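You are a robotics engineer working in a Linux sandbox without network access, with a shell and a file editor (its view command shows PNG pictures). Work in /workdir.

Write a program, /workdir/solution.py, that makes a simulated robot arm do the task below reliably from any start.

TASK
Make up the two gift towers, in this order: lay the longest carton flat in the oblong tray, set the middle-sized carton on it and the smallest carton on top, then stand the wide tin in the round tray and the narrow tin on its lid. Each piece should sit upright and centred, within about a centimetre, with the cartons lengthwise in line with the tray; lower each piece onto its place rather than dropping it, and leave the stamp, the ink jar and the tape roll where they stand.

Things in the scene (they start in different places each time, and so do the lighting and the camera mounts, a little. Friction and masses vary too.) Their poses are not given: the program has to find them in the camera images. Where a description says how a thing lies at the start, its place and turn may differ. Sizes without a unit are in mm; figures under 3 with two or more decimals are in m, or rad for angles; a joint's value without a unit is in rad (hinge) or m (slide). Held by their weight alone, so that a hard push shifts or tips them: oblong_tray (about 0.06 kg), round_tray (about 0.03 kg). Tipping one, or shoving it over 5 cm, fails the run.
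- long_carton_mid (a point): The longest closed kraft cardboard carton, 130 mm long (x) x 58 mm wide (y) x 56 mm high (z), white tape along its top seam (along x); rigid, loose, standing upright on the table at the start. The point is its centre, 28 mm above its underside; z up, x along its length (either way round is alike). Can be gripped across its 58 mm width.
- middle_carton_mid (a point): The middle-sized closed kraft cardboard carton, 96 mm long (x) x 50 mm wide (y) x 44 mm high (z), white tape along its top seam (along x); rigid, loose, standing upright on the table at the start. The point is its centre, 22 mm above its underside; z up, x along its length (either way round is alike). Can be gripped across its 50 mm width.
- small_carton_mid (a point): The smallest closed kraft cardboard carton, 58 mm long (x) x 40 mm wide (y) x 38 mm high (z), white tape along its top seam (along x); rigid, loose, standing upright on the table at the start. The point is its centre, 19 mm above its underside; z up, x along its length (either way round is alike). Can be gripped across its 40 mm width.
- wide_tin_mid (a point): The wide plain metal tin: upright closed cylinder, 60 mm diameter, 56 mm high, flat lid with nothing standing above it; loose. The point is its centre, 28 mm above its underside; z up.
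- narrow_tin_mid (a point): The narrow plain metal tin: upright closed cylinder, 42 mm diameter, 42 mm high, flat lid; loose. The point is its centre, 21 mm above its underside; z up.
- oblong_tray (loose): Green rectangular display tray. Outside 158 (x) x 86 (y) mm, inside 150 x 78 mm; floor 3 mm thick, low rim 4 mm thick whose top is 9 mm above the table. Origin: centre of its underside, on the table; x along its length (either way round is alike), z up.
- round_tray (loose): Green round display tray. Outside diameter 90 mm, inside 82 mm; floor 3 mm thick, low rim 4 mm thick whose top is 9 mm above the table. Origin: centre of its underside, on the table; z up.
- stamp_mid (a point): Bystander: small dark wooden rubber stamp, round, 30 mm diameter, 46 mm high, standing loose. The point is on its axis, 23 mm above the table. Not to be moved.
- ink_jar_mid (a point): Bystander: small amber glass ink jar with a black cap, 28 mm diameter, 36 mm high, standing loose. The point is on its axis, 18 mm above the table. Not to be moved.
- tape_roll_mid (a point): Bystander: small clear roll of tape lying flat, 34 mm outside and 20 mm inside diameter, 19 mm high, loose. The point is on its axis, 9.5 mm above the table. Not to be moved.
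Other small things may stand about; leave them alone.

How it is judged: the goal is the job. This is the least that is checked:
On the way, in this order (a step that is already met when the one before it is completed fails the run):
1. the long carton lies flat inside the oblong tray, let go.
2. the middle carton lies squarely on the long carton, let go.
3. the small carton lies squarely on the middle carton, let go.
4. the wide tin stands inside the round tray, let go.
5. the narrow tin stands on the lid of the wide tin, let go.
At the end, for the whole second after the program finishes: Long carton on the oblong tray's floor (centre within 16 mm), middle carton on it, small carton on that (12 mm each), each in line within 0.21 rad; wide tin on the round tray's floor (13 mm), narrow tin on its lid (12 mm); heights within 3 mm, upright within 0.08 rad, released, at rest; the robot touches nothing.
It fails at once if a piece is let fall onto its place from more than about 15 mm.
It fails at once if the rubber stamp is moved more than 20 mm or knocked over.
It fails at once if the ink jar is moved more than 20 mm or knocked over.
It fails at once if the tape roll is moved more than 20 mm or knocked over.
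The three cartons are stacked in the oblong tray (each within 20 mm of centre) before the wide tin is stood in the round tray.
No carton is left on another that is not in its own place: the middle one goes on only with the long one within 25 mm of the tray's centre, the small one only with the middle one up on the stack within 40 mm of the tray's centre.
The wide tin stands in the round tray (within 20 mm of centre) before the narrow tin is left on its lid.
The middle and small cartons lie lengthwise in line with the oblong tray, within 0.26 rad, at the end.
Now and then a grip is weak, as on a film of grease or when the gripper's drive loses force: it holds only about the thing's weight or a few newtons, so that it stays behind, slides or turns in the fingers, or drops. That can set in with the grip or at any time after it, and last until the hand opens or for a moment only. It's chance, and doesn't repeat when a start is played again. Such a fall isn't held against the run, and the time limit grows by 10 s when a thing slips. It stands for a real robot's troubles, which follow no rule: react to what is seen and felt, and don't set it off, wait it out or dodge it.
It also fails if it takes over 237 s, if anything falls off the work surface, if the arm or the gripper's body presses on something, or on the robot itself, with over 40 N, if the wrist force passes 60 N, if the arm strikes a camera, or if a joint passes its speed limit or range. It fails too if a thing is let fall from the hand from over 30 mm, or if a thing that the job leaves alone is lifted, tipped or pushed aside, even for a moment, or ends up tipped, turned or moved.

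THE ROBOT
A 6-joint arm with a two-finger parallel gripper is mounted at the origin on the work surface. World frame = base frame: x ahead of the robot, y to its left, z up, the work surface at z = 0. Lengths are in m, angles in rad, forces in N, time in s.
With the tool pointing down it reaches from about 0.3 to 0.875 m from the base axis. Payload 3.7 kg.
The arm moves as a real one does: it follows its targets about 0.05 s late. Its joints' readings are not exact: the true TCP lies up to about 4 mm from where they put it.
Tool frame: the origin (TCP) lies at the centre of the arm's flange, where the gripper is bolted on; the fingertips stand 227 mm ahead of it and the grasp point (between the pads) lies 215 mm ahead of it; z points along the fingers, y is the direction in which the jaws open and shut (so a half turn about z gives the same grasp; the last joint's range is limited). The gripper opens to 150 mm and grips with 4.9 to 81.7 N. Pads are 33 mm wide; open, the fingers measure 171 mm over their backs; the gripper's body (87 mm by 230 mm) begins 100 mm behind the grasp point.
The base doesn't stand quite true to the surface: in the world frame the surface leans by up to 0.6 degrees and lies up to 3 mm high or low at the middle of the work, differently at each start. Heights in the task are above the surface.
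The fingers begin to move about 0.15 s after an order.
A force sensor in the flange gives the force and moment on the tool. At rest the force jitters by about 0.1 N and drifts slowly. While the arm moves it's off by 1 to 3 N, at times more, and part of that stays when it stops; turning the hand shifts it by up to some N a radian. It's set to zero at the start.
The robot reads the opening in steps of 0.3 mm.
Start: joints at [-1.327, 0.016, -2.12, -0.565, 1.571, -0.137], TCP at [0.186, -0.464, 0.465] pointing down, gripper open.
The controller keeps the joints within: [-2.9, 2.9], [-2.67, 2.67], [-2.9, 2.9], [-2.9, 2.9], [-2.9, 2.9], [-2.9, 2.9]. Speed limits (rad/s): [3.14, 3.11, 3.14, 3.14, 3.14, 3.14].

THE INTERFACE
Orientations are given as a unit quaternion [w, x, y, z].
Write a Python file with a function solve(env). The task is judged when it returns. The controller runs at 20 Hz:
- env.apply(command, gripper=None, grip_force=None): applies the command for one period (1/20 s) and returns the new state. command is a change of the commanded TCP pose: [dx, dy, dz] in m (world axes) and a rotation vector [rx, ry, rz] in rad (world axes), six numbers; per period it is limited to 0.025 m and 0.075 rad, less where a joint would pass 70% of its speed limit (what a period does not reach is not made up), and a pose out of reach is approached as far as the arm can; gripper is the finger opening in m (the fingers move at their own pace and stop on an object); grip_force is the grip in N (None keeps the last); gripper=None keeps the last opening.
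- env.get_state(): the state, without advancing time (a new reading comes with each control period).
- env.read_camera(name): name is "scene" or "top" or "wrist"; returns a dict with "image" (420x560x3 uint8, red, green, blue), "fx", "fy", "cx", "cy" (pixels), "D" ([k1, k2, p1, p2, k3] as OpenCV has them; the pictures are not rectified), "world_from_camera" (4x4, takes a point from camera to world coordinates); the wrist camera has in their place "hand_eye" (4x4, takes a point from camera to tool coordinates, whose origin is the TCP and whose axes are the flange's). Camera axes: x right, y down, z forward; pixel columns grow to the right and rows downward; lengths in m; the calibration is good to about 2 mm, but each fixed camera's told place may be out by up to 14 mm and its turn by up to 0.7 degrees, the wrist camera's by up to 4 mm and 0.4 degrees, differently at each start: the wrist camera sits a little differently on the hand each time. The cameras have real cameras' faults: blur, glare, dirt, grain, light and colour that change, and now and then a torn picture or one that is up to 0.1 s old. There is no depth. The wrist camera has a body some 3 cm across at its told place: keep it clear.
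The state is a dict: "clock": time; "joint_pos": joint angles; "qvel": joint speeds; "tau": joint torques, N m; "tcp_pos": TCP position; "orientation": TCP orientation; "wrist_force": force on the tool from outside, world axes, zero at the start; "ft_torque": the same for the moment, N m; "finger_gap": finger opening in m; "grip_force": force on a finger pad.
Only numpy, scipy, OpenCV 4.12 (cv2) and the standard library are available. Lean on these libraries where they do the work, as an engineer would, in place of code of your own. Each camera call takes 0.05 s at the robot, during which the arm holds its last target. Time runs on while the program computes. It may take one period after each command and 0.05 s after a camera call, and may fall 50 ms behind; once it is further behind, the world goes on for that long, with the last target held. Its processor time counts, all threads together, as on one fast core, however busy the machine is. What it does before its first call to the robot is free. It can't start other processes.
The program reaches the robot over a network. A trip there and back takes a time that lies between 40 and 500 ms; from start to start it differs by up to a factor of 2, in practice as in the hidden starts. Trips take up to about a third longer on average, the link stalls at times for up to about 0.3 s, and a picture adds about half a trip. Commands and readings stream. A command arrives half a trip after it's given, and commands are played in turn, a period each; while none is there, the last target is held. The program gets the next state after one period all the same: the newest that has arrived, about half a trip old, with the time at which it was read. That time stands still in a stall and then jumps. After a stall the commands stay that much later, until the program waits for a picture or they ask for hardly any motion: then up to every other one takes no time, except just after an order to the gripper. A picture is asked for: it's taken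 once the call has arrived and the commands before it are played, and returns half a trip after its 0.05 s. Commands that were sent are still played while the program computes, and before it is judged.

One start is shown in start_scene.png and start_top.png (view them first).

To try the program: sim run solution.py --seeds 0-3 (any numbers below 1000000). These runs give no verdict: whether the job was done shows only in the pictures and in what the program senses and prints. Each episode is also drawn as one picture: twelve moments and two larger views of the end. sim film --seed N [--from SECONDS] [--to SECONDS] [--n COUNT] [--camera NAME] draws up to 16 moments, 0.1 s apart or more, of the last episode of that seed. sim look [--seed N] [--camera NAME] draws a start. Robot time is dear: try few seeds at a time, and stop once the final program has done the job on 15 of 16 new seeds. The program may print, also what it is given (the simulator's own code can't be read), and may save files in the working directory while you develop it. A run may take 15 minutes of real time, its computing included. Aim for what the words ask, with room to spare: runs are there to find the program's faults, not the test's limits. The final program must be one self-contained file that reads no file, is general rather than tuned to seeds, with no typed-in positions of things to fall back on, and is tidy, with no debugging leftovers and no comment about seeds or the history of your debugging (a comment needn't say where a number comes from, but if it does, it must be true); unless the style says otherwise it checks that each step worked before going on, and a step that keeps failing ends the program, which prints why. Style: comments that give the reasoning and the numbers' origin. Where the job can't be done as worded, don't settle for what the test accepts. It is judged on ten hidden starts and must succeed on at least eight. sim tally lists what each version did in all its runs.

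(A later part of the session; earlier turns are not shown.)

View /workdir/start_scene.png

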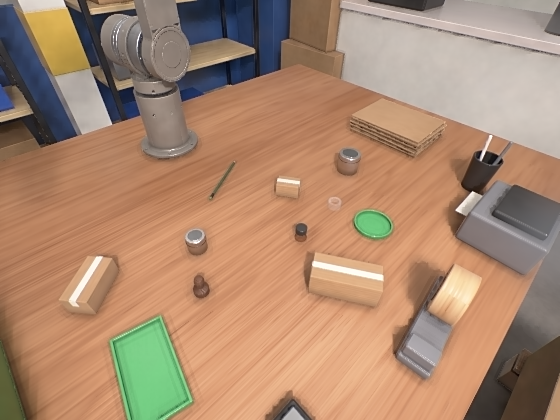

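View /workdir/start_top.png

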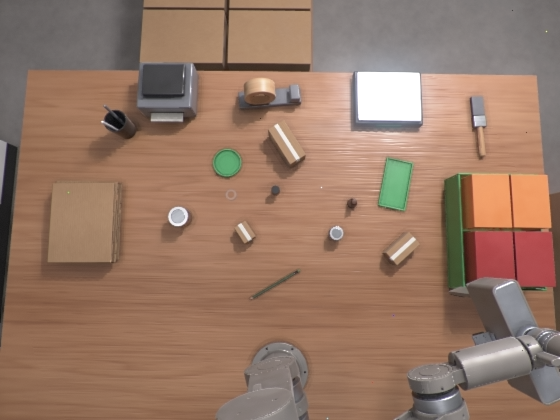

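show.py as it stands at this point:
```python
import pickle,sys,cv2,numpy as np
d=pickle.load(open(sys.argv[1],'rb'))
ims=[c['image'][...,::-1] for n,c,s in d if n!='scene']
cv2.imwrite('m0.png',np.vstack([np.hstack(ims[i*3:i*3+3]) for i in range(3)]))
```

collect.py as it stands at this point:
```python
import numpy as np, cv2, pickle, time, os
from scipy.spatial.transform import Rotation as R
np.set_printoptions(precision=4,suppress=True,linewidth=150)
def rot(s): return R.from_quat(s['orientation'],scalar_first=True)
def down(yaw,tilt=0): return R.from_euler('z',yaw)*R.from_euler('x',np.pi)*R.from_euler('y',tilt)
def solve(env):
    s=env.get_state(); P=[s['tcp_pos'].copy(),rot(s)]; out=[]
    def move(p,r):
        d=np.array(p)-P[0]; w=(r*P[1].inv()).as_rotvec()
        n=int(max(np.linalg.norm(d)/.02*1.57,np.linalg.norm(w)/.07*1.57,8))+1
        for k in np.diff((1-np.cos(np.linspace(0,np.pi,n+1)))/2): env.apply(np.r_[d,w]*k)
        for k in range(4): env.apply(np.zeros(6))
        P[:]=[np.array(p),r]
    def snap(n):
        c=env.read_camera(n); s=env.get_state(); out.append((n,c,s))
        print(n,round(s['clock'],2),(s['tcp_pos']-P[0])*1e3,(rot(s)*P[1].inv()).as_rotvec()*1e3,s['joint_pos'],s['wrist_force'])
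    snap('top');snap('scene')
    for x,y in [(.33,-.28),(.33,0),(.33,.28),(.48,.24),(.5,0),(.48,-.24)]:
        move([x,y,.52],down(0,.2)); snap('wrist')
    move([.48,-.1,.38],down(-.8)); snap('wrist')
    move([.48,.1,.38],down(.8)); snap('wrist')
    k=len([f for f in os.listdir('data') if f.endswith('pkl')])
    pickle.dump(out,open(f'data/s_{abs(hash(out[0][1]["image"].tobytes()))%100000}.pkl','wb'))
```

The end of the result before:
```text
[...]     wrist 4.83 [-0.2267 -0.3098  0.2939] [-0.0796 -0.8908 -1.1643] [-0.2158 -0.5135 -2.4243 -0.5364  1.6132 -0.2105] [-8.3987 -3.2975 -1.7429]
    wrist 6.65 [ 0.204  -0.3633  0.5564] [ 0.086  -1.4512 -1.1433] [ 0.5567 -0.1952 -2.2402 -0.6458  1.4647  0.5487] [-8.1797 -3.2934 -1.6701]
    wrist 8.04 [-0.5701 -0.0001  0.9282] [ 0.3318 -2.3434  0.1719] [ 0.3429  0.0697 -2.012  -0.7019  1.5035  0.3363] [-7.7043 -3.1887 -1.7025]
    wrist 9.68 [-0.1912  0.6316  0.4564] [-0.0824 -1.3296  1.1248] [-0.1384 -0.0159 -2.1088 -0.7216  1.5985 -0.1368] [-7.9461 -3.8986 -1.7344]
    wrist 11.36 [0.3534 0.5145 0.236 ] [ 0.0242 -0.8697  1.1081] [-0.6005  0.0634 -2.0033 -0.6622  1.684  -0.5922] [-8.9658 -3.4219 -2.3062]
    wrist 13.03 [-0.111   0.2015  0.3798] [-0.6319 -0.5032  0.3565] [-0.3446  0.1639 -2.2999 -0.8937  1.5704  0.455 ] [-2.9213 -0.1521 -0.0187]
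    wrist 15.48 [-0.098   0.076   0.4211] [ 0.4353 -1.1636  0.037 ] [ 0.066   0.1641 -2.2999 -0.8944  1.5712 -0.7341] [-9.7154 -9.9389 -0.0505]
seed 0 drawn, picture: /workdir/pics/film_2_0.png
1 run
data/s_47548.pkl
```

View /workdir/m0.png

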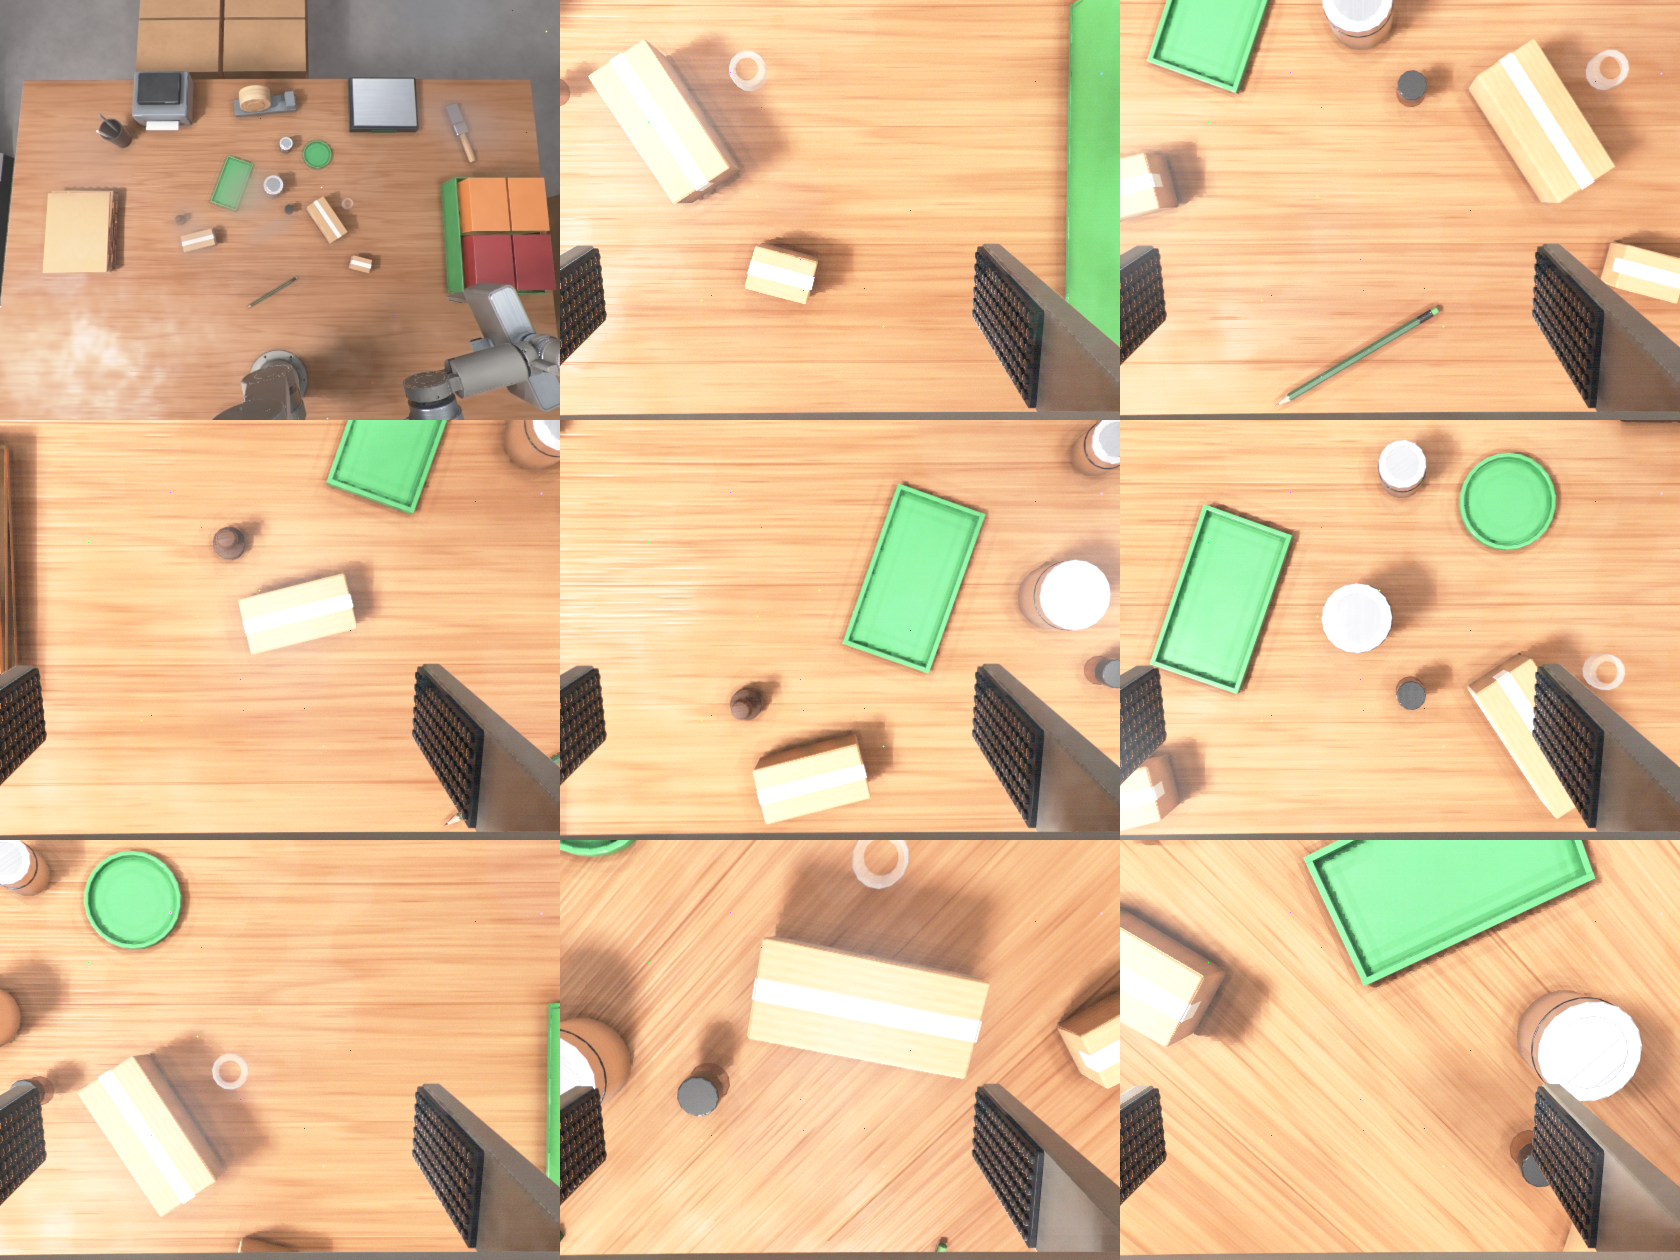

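```bash
cd /workdir; mv data/s_47548.pkl data/s0.pkl; sed -i 's/\[(.33,-.28),(.33,0),(.33,.28),(.48,.24),(.5,0),(.48,-.24)\]/[(.36,-.26),(.36,0),(.36,.28),(.53,.22),(.56,0),(.53,-.2)]/' collect.py
for s in 1 2 5 9 11 13 14; do sim run collect.py --seeds $s | head -5; mv data/s_*.pkl data/s$s.pkl; done
for s in 9 11 13 2; do python3 show.py data/s$s.pkl; cp m0.png v$s.png; done
```

View /workdir/v9.png

View /workdir/v11.png

View /workdir/v13.png

View /workdir/v2.png

```text
seed 1: ran (15.72 s)
  peaks (forces smoothed over 0.04 s; joint_speed as a share of its limit): {'wrist_N': 2.98, 'joint_speed': 0.49}
  printed:
    top 0.28 [-0.0104  0.0402  0.0876] [-0.1646 -0.0343 -0.0035] [-1.3268  0.016  -2.1197 -0.5643  1.5708 -0.1368] [-0.1547 -0.0751 -0.2687]
    scene 0.6 [-0.007   0.037   0.1017] [-0.1987 -0.0409  0.0028] [-1.3268  0.016  -2.1196 -0.5643  1.5708 -0.1368] [-0.0537 -0.0643  0.0454]
seed 2: ran (17.94 s)
  peaks (forces smoothed over 0.04 s; joint_speed as a share of its limit): {'wrist_N': 4.13, 'joint_speed': 0.49}
  printed:
    top 0.39 [-0.0232  0.0368  0.1053] [-0.2139 -0.0478 -0.0116] [-1.3268  0.016  -2.1196 -0.5643  1.5708 -0.1368] [ 0.0314 -0.1289 -0.0697]
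    scene 0.99 [-0.0214  0.0374  0.1044] [-0.2052 -0.0568 -0.0104] [-1.3268  0.016  -2.1196 -0.5643  1.5708 -0.1368] [ 0.0573 -0.1111 -0.3343]
seed 5: ran (16.5 s)
  peaks (forces smoothed over 0.04 s; joint_speed as a share of its limit): {'wrist_N': 2.88, 'joint_speed': 0.49}
  printed:
    top 0.47 [ 0.0047  0.0076 -0.011 ] [ 0.0334  0.0091 -0.0096] [-1.3268  0.0164 -2.1205 -0.5643  1.5708 -0.1368] [-0.1176 -0.0999  0.0632]
    scene 0.91 [-0.0024 -0.0009 -0.    ] [ 0.0062 -0.0072 -0.0282] [-1.3268  0.0164 -2.1205 -0.5643  1.5708 -0.1368] [-0.1378 -0.0791  0.0038]
seed 9: ran (18.31 s)
  peaks (forces smoothed over 0.04 s; joint_speed as a share of its limit): {'wrist_N': 3.89, 'joint_speed': 0.51}
  printed:
    top 0.5 [-0.0027 -0.0065  0.0052] [-0.0189 -0.0216 -0.0221] [-1.3268  0.0164 -2.1196 -0.5643  1.5708 -0.1368] [-0.0082 -0.3056  0.14  ]
    scene 1.16 [-0.0036 -0.0074  0.0053] [-0.0145 -0.0318 -0.0167] [-1.3268  0.0164 -2.1196 -0.5643  1.5708 -0.1368] [-0.1593 -0.0541 -0.0806]
seed 11: ran (16.85 s)
  peaks (forces smoothed over 0.04 s; joint_speed as a share of its limit): {'wrist_N': 5.01, 'joint_speed': 0.5}
  printed:
    top 0.38 [-0.0117  0.035   0.0968] [-0.1731 -0.0296  0.019 ] [-1.3268  0.016  -2.1205 -0.5643  1.5708 -0.1368] [0.2229 0.2927 0.148 ]
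    scene 0.78 [-0.0146  0.0352  0.0939] [-0.1755 -0.0411 -0.0044] [-1.3268  0.016  -2.1205 -0.5643  1.5708 -0.1368] [0.3077 0.0351 0.1317]
seed 13: ran (16.2 s)
  peaks (forces smoothed over 0.04 s; joint_speed as a share of its limit): {'wrist_N': 5.05, 'joint_speed': 0.49}
  printed:
    top 0.32 [-0.0066 -0.0056  0.0068] [-0.0131 -0.0037 -0.022 ] [-1.3268  0.0164 -2.1196 -0.5643  1.5708 -0.1368] [ 0.2693 -0.0323 -0.1433]
    scene 0.7 [ 0.0021 -0.0079  0.0129] [-0.0344  0.0027 -0.0063] [-1.3268  0.0164 -2.1196 -0.5643  1.5708 -0.1368] [0.0455 0.0053 0.343 ]
seed 14: ran (16.56 s)
  peaks (forces smoothed over 0.04 s; joint_speed as a share of its limit): {'wrist_N': 4.08, 'joint_speed': 0.52}
  printed:
    top 0.32 [-0.0083  0.0316  0.0998] [-0.1977 -0.0201  0.0163] [-1.3268  0.016  -2.1205 -0.5643  1.5708 -0.1368] [ 0.2748 -0.1232 -0.1973]
    scene 0.78 [-0.004   0.0337  0.111 ] [-0.2256 -0.0161  0.0171] [-1.3268  0.016  -2.1205 -0.5643  1.5708 -0.1368] [ 0.3114  0.236  -0.1264]
```

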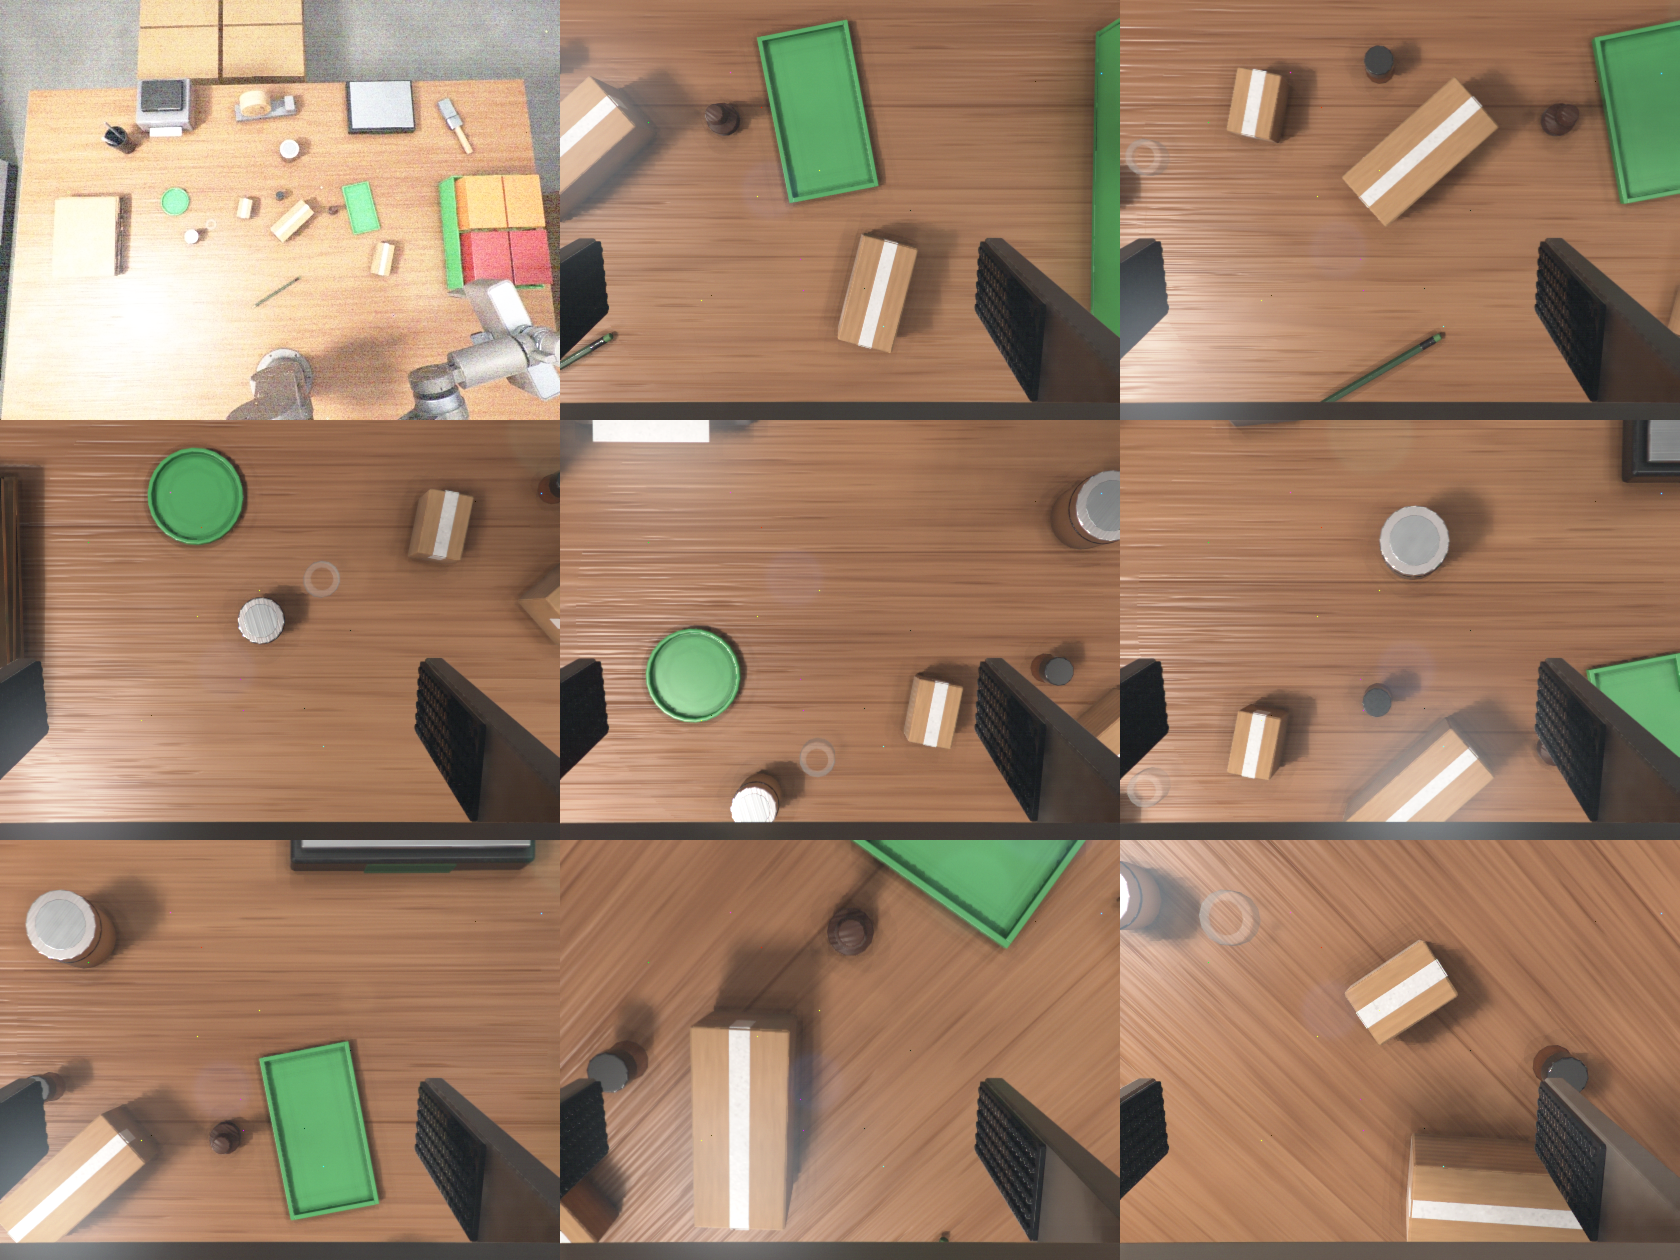

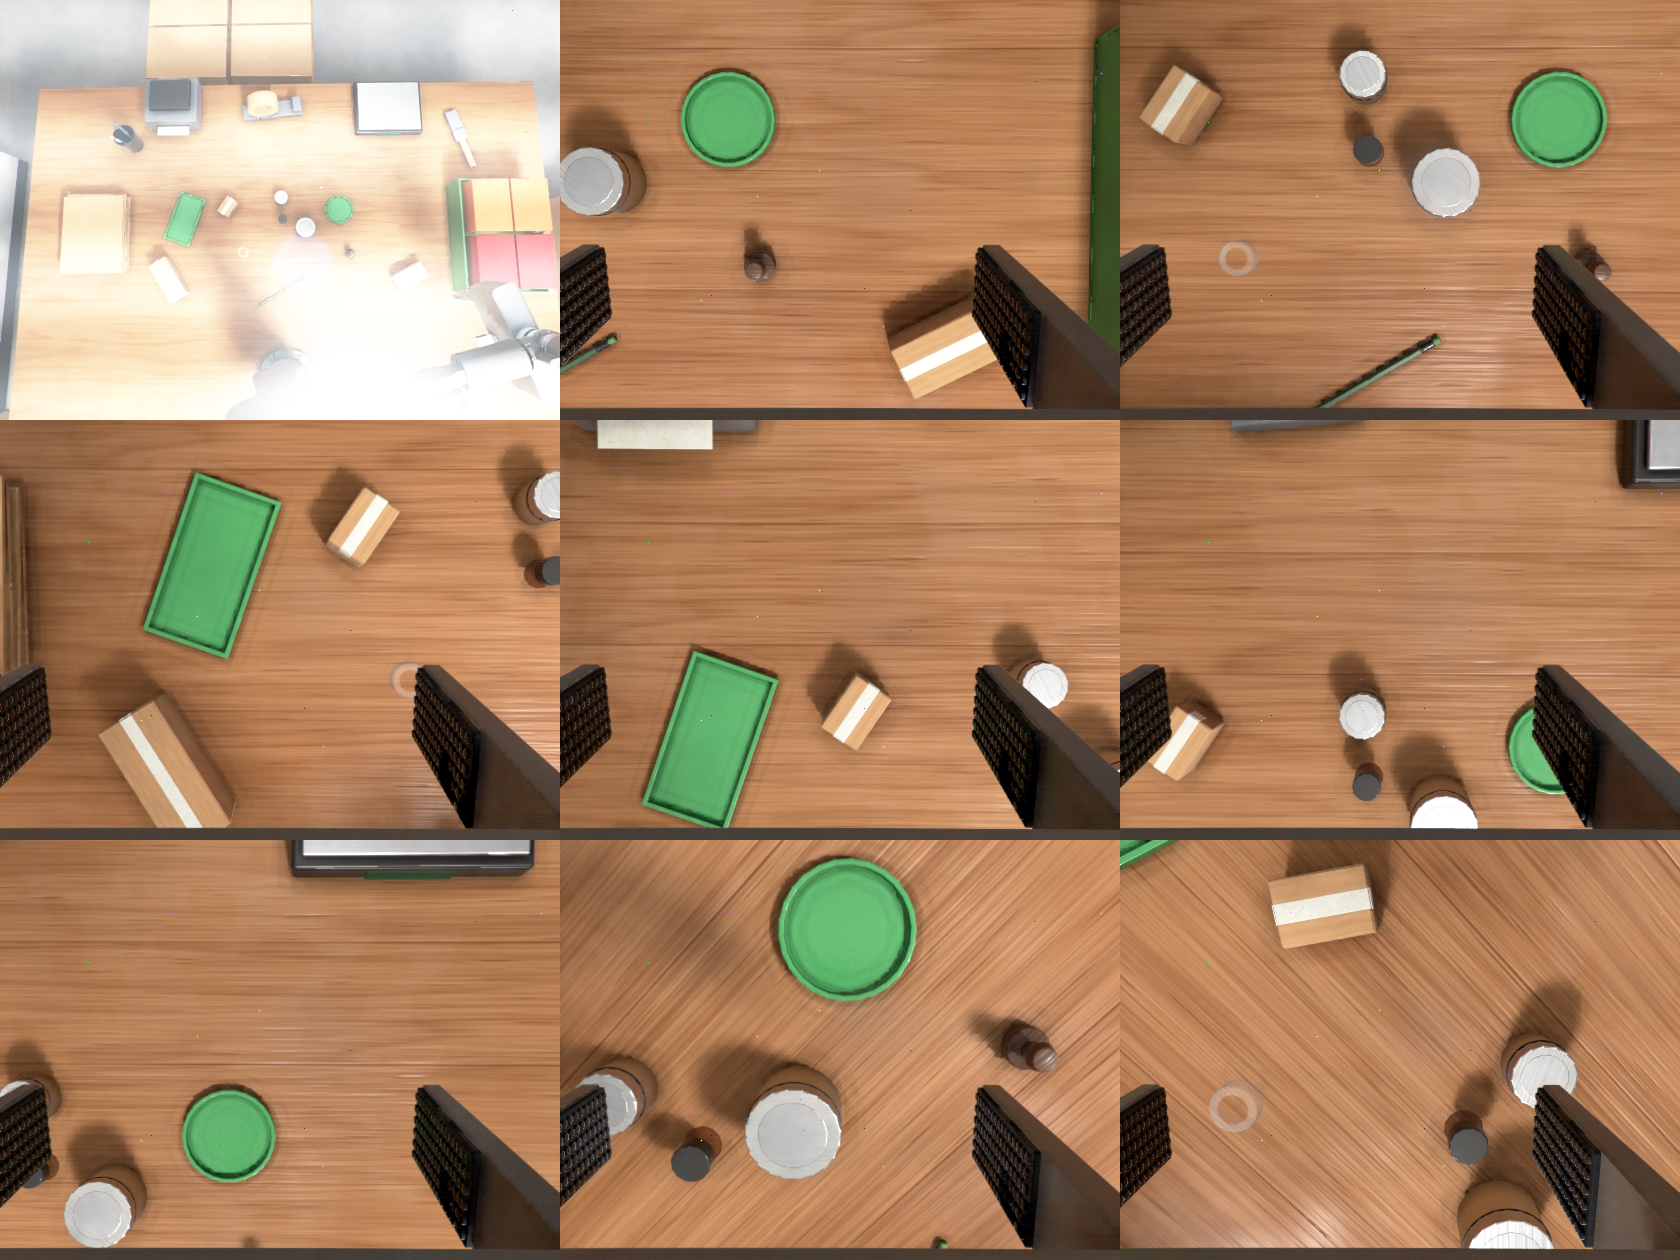

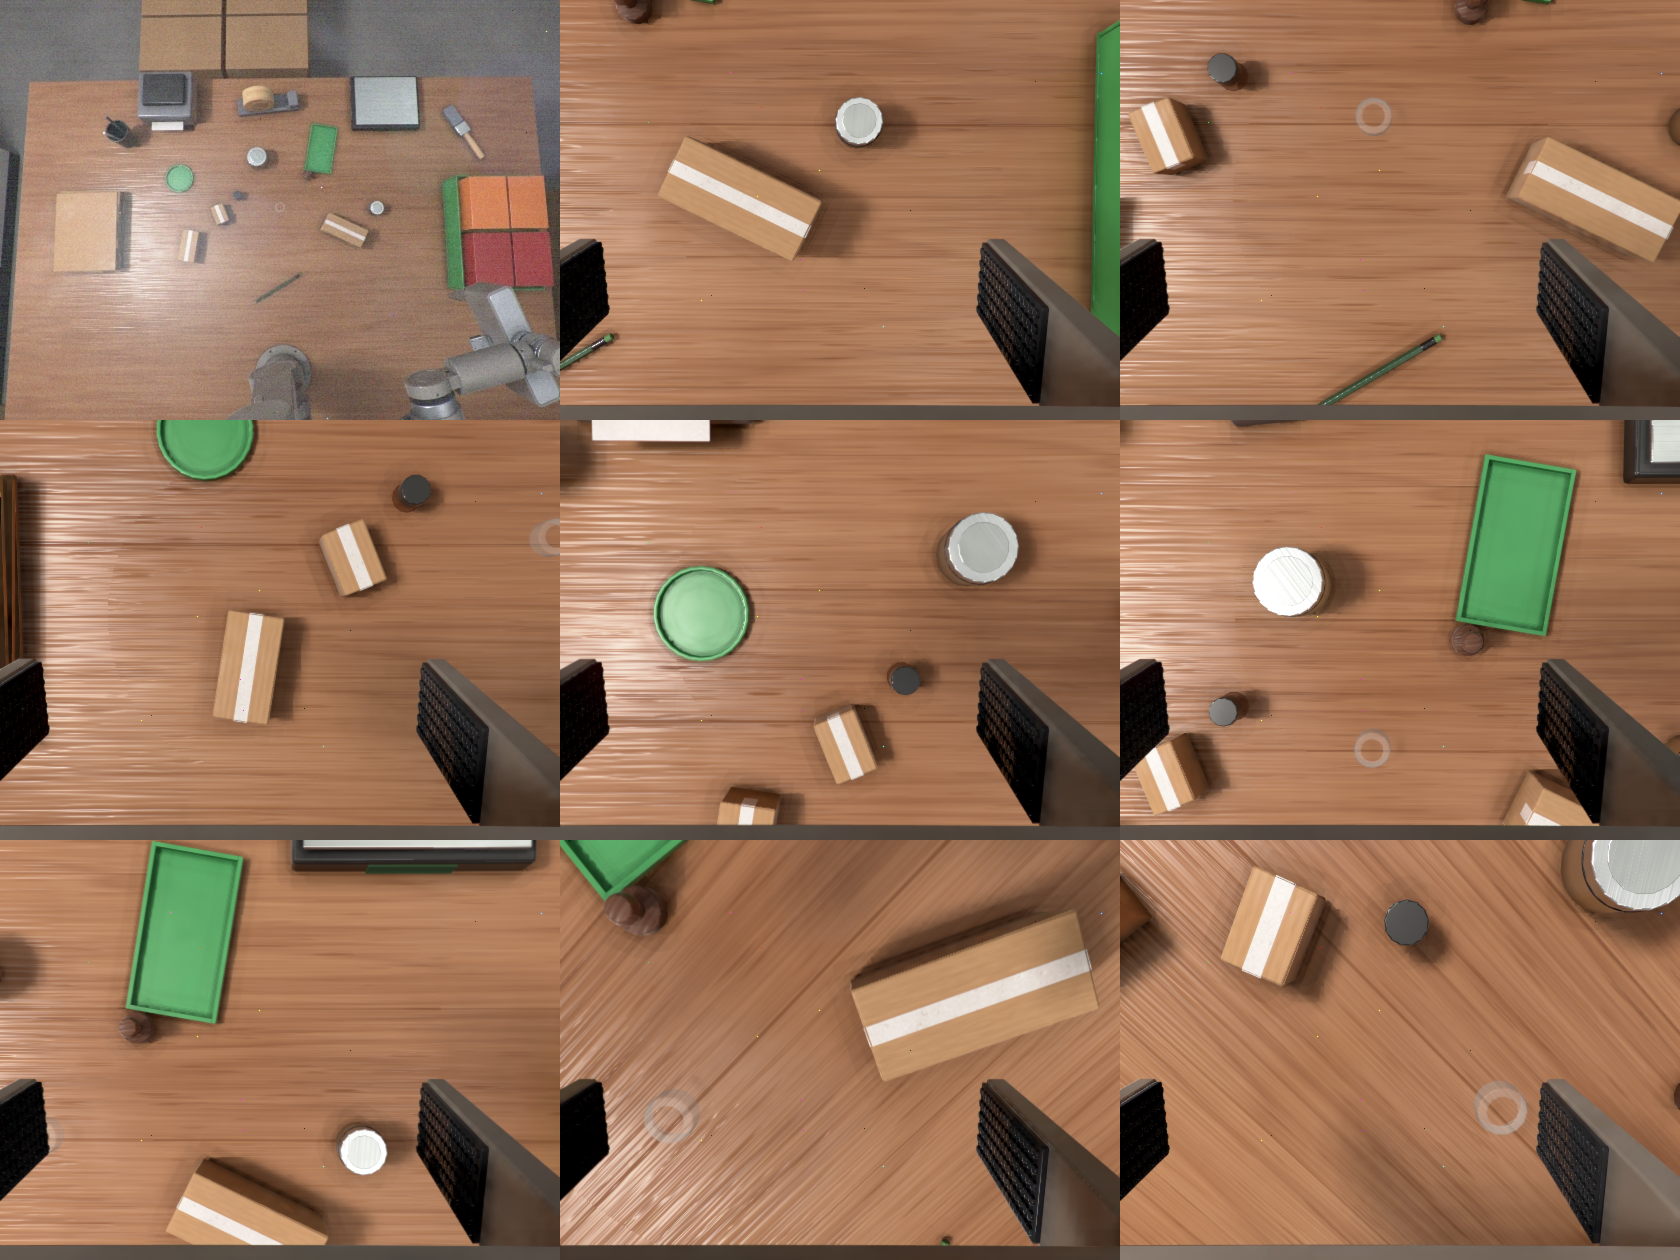

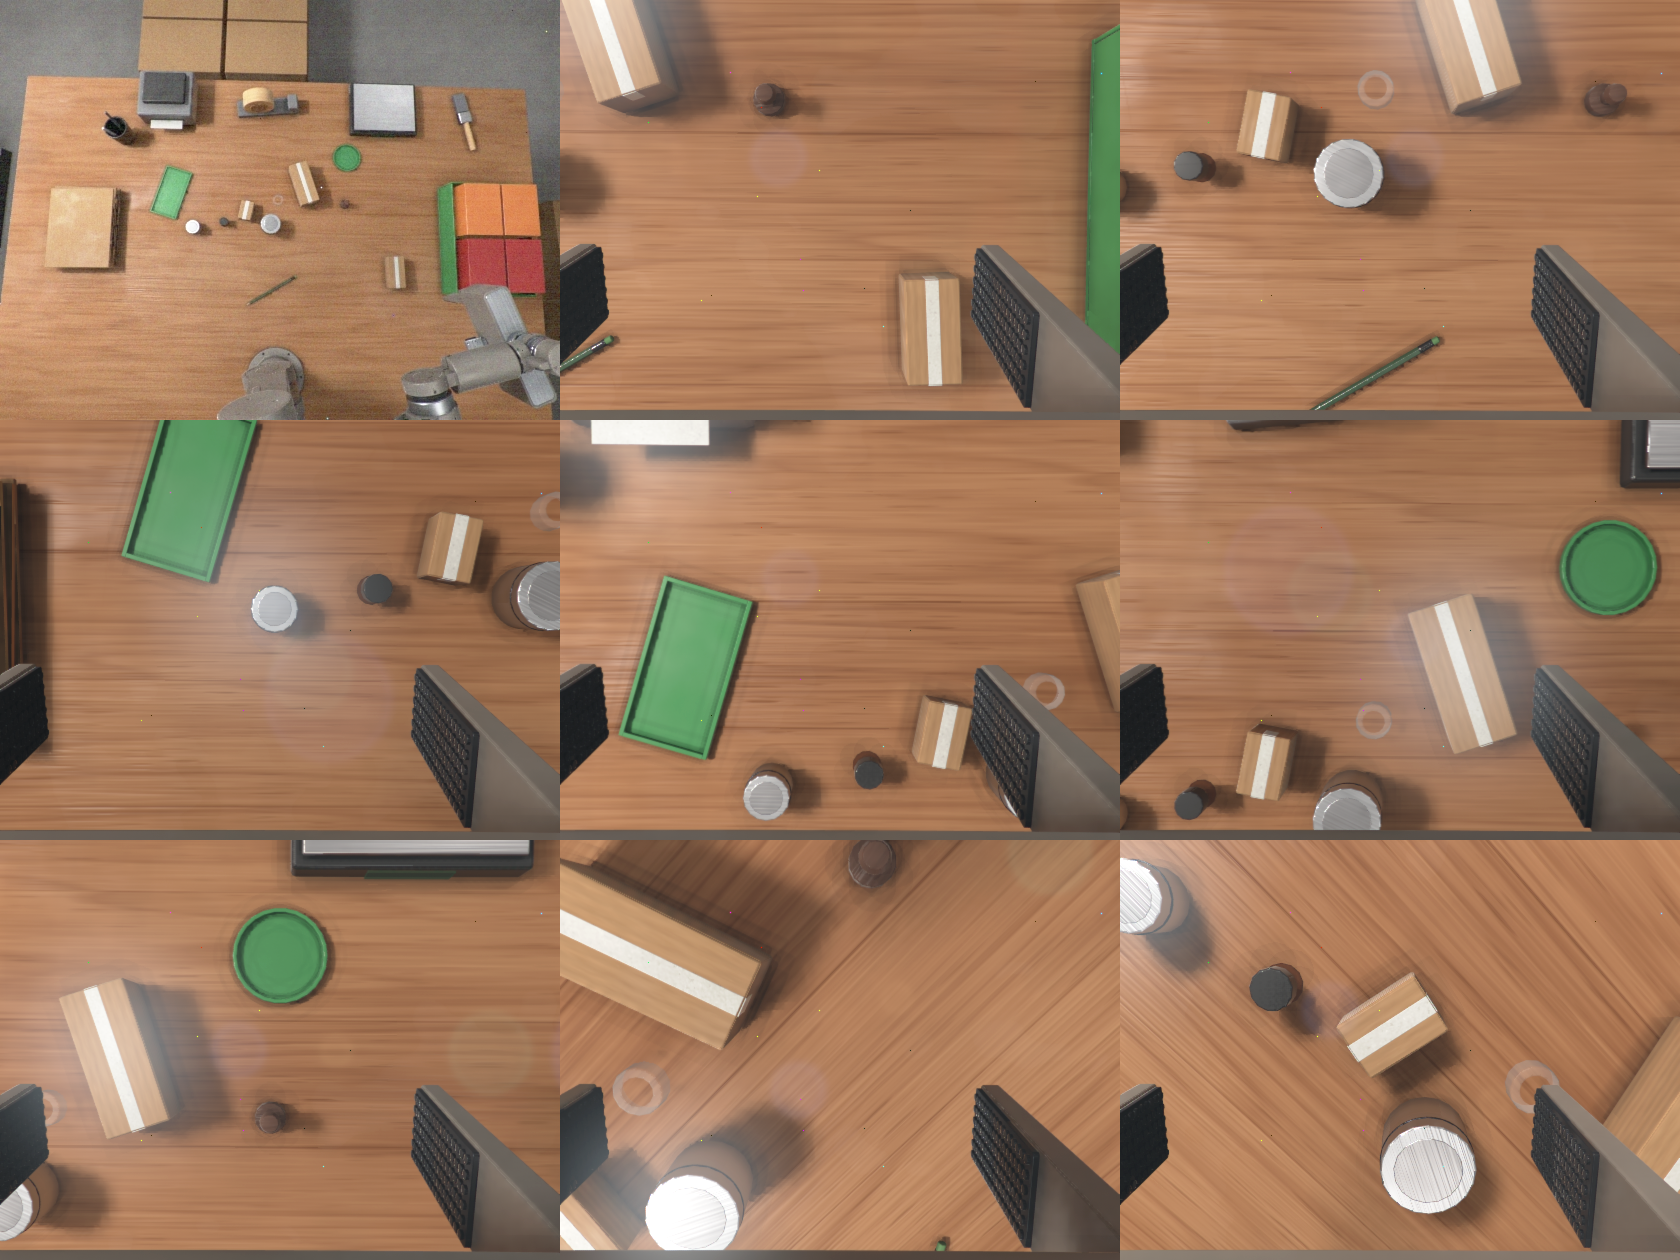

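```bash
cd /workdir; for s in $(seq 16 35); do f=$(sim look --seed $s --camera top | awk '{print $2}'); cp $f data/looktop_$s.png; done
python3 -c "
import cv2,numpy as np
ims=[cv2.resize(cv2.imread(f'data/looktop_{s}.png')[70:320,110:470],None,fx=1.35,fy=1.35,interpolation=cv2.INTER_CUBIC) for s in range(16,36)]
cv2.imwrite(f'm1.png',np.vstack([np.hstack(ims[i*4:i*4+4]) for i in range(5)]))
"
cat > crop.py <<'E'
import pickle,cv2,numpy as np
from scipy.spatial.transform import Rotation as R
def ortho(f,i,px,h):
    n,c,s=pickle.load(open(f,'rb'))[i]
    T=np.eye(4);T[:3,:3]=R.from_quat(s['orientation'],scalar_first=True).as_matrix();T[:3,3]=s['tcp_pos'];T=T@c['hand_eye']
    K=np.array([[c['fx'],0,c['cx']],[0,c['fy'],c['cy']],[0,0,1]])
    d=T[:3,:3]@np.linalg.solve(K,[*px,1]);p=T[:3,3]+d*(h-T[2,3])/d[2]
    M=K@np.linalg.inv(T)[:3]@np.array([[0,-1/3e3,p[0]+.075],[-1/3e3,0,p[1]+.075],[0,0,h],[0,0,1]])
    return cv2.warpPerspective(c['image'][...,::-1],M,(450,450),flags=cv2.WARP_INVERSE_MAP|cv2.INTER_CUBIC)
L=[('s9',8,(180,285),.056),('s13',4,(250,248),.044),('s11',9,(202,65),.038),('s11',8,(233,293),.056),('s11',9,(421,235),.042),('s11',8,(485,215),.046),('s11',8,(131,321),.036),('s11',9,(114,267),.019)]
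ims=[ortho(f'data/{f}.pkl',i,p,h) for f,i,p,h in L]
cv2.imwrite('m0.png',np.vstack([np.hstack(ims[:4]),np.hstack(ims[4:])]))
E
python3 crop.py
```

View /workdir/m1.png

View /workdir/m0.png

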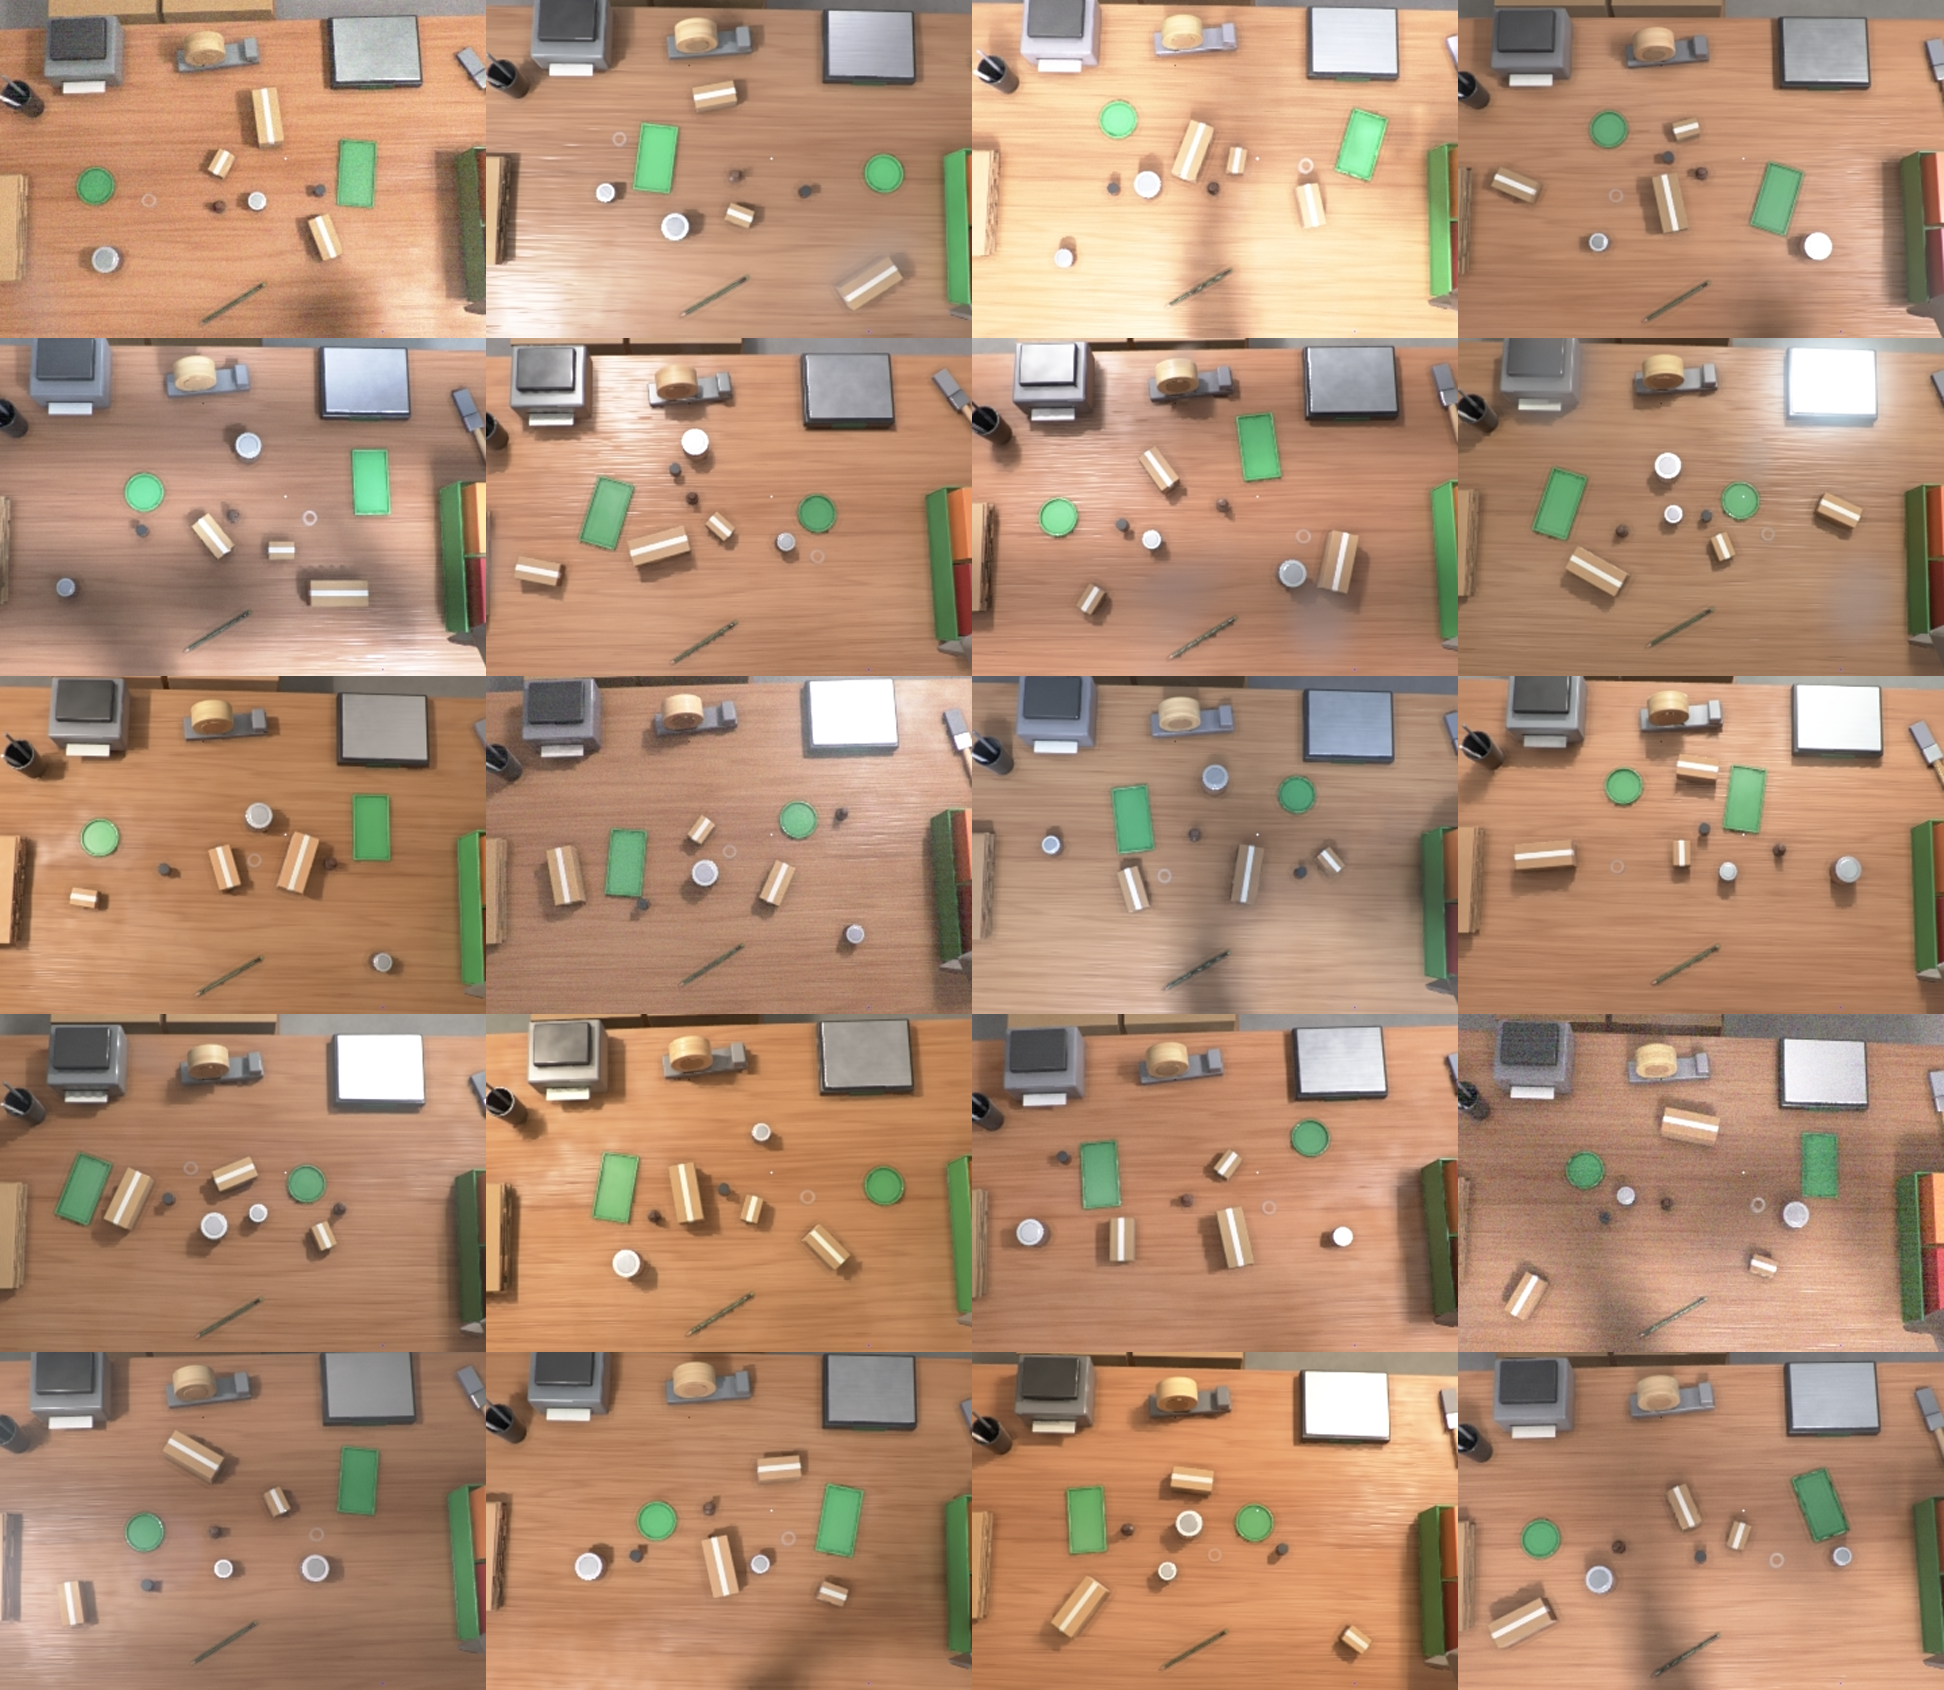

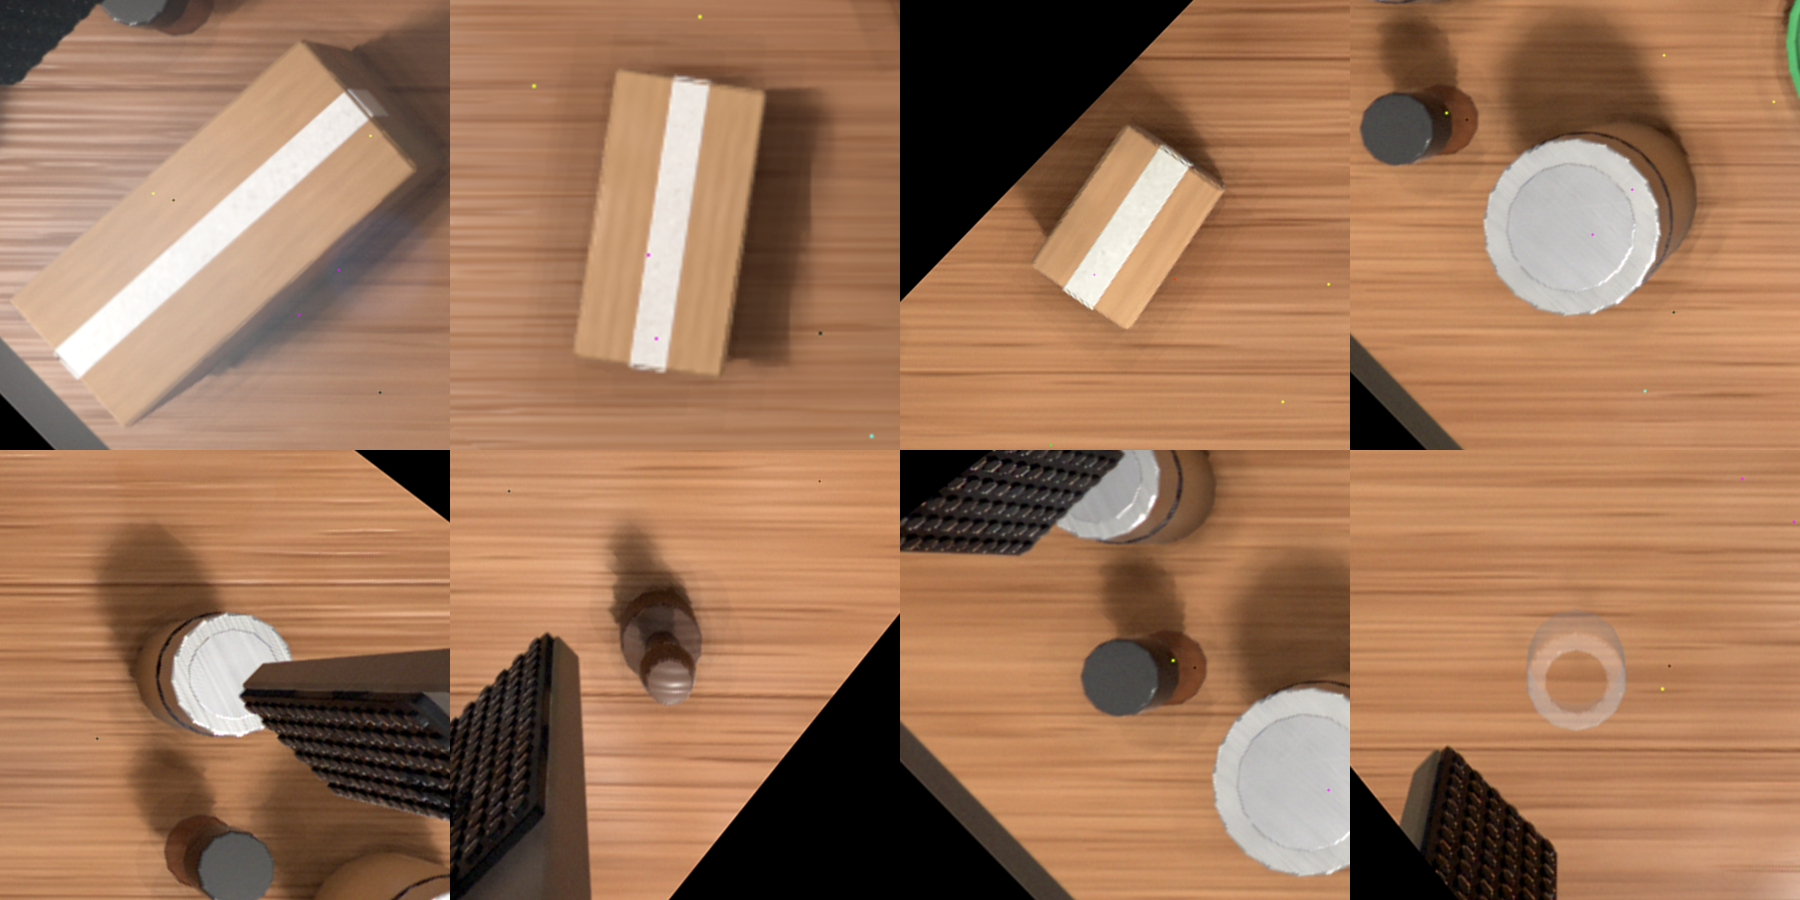

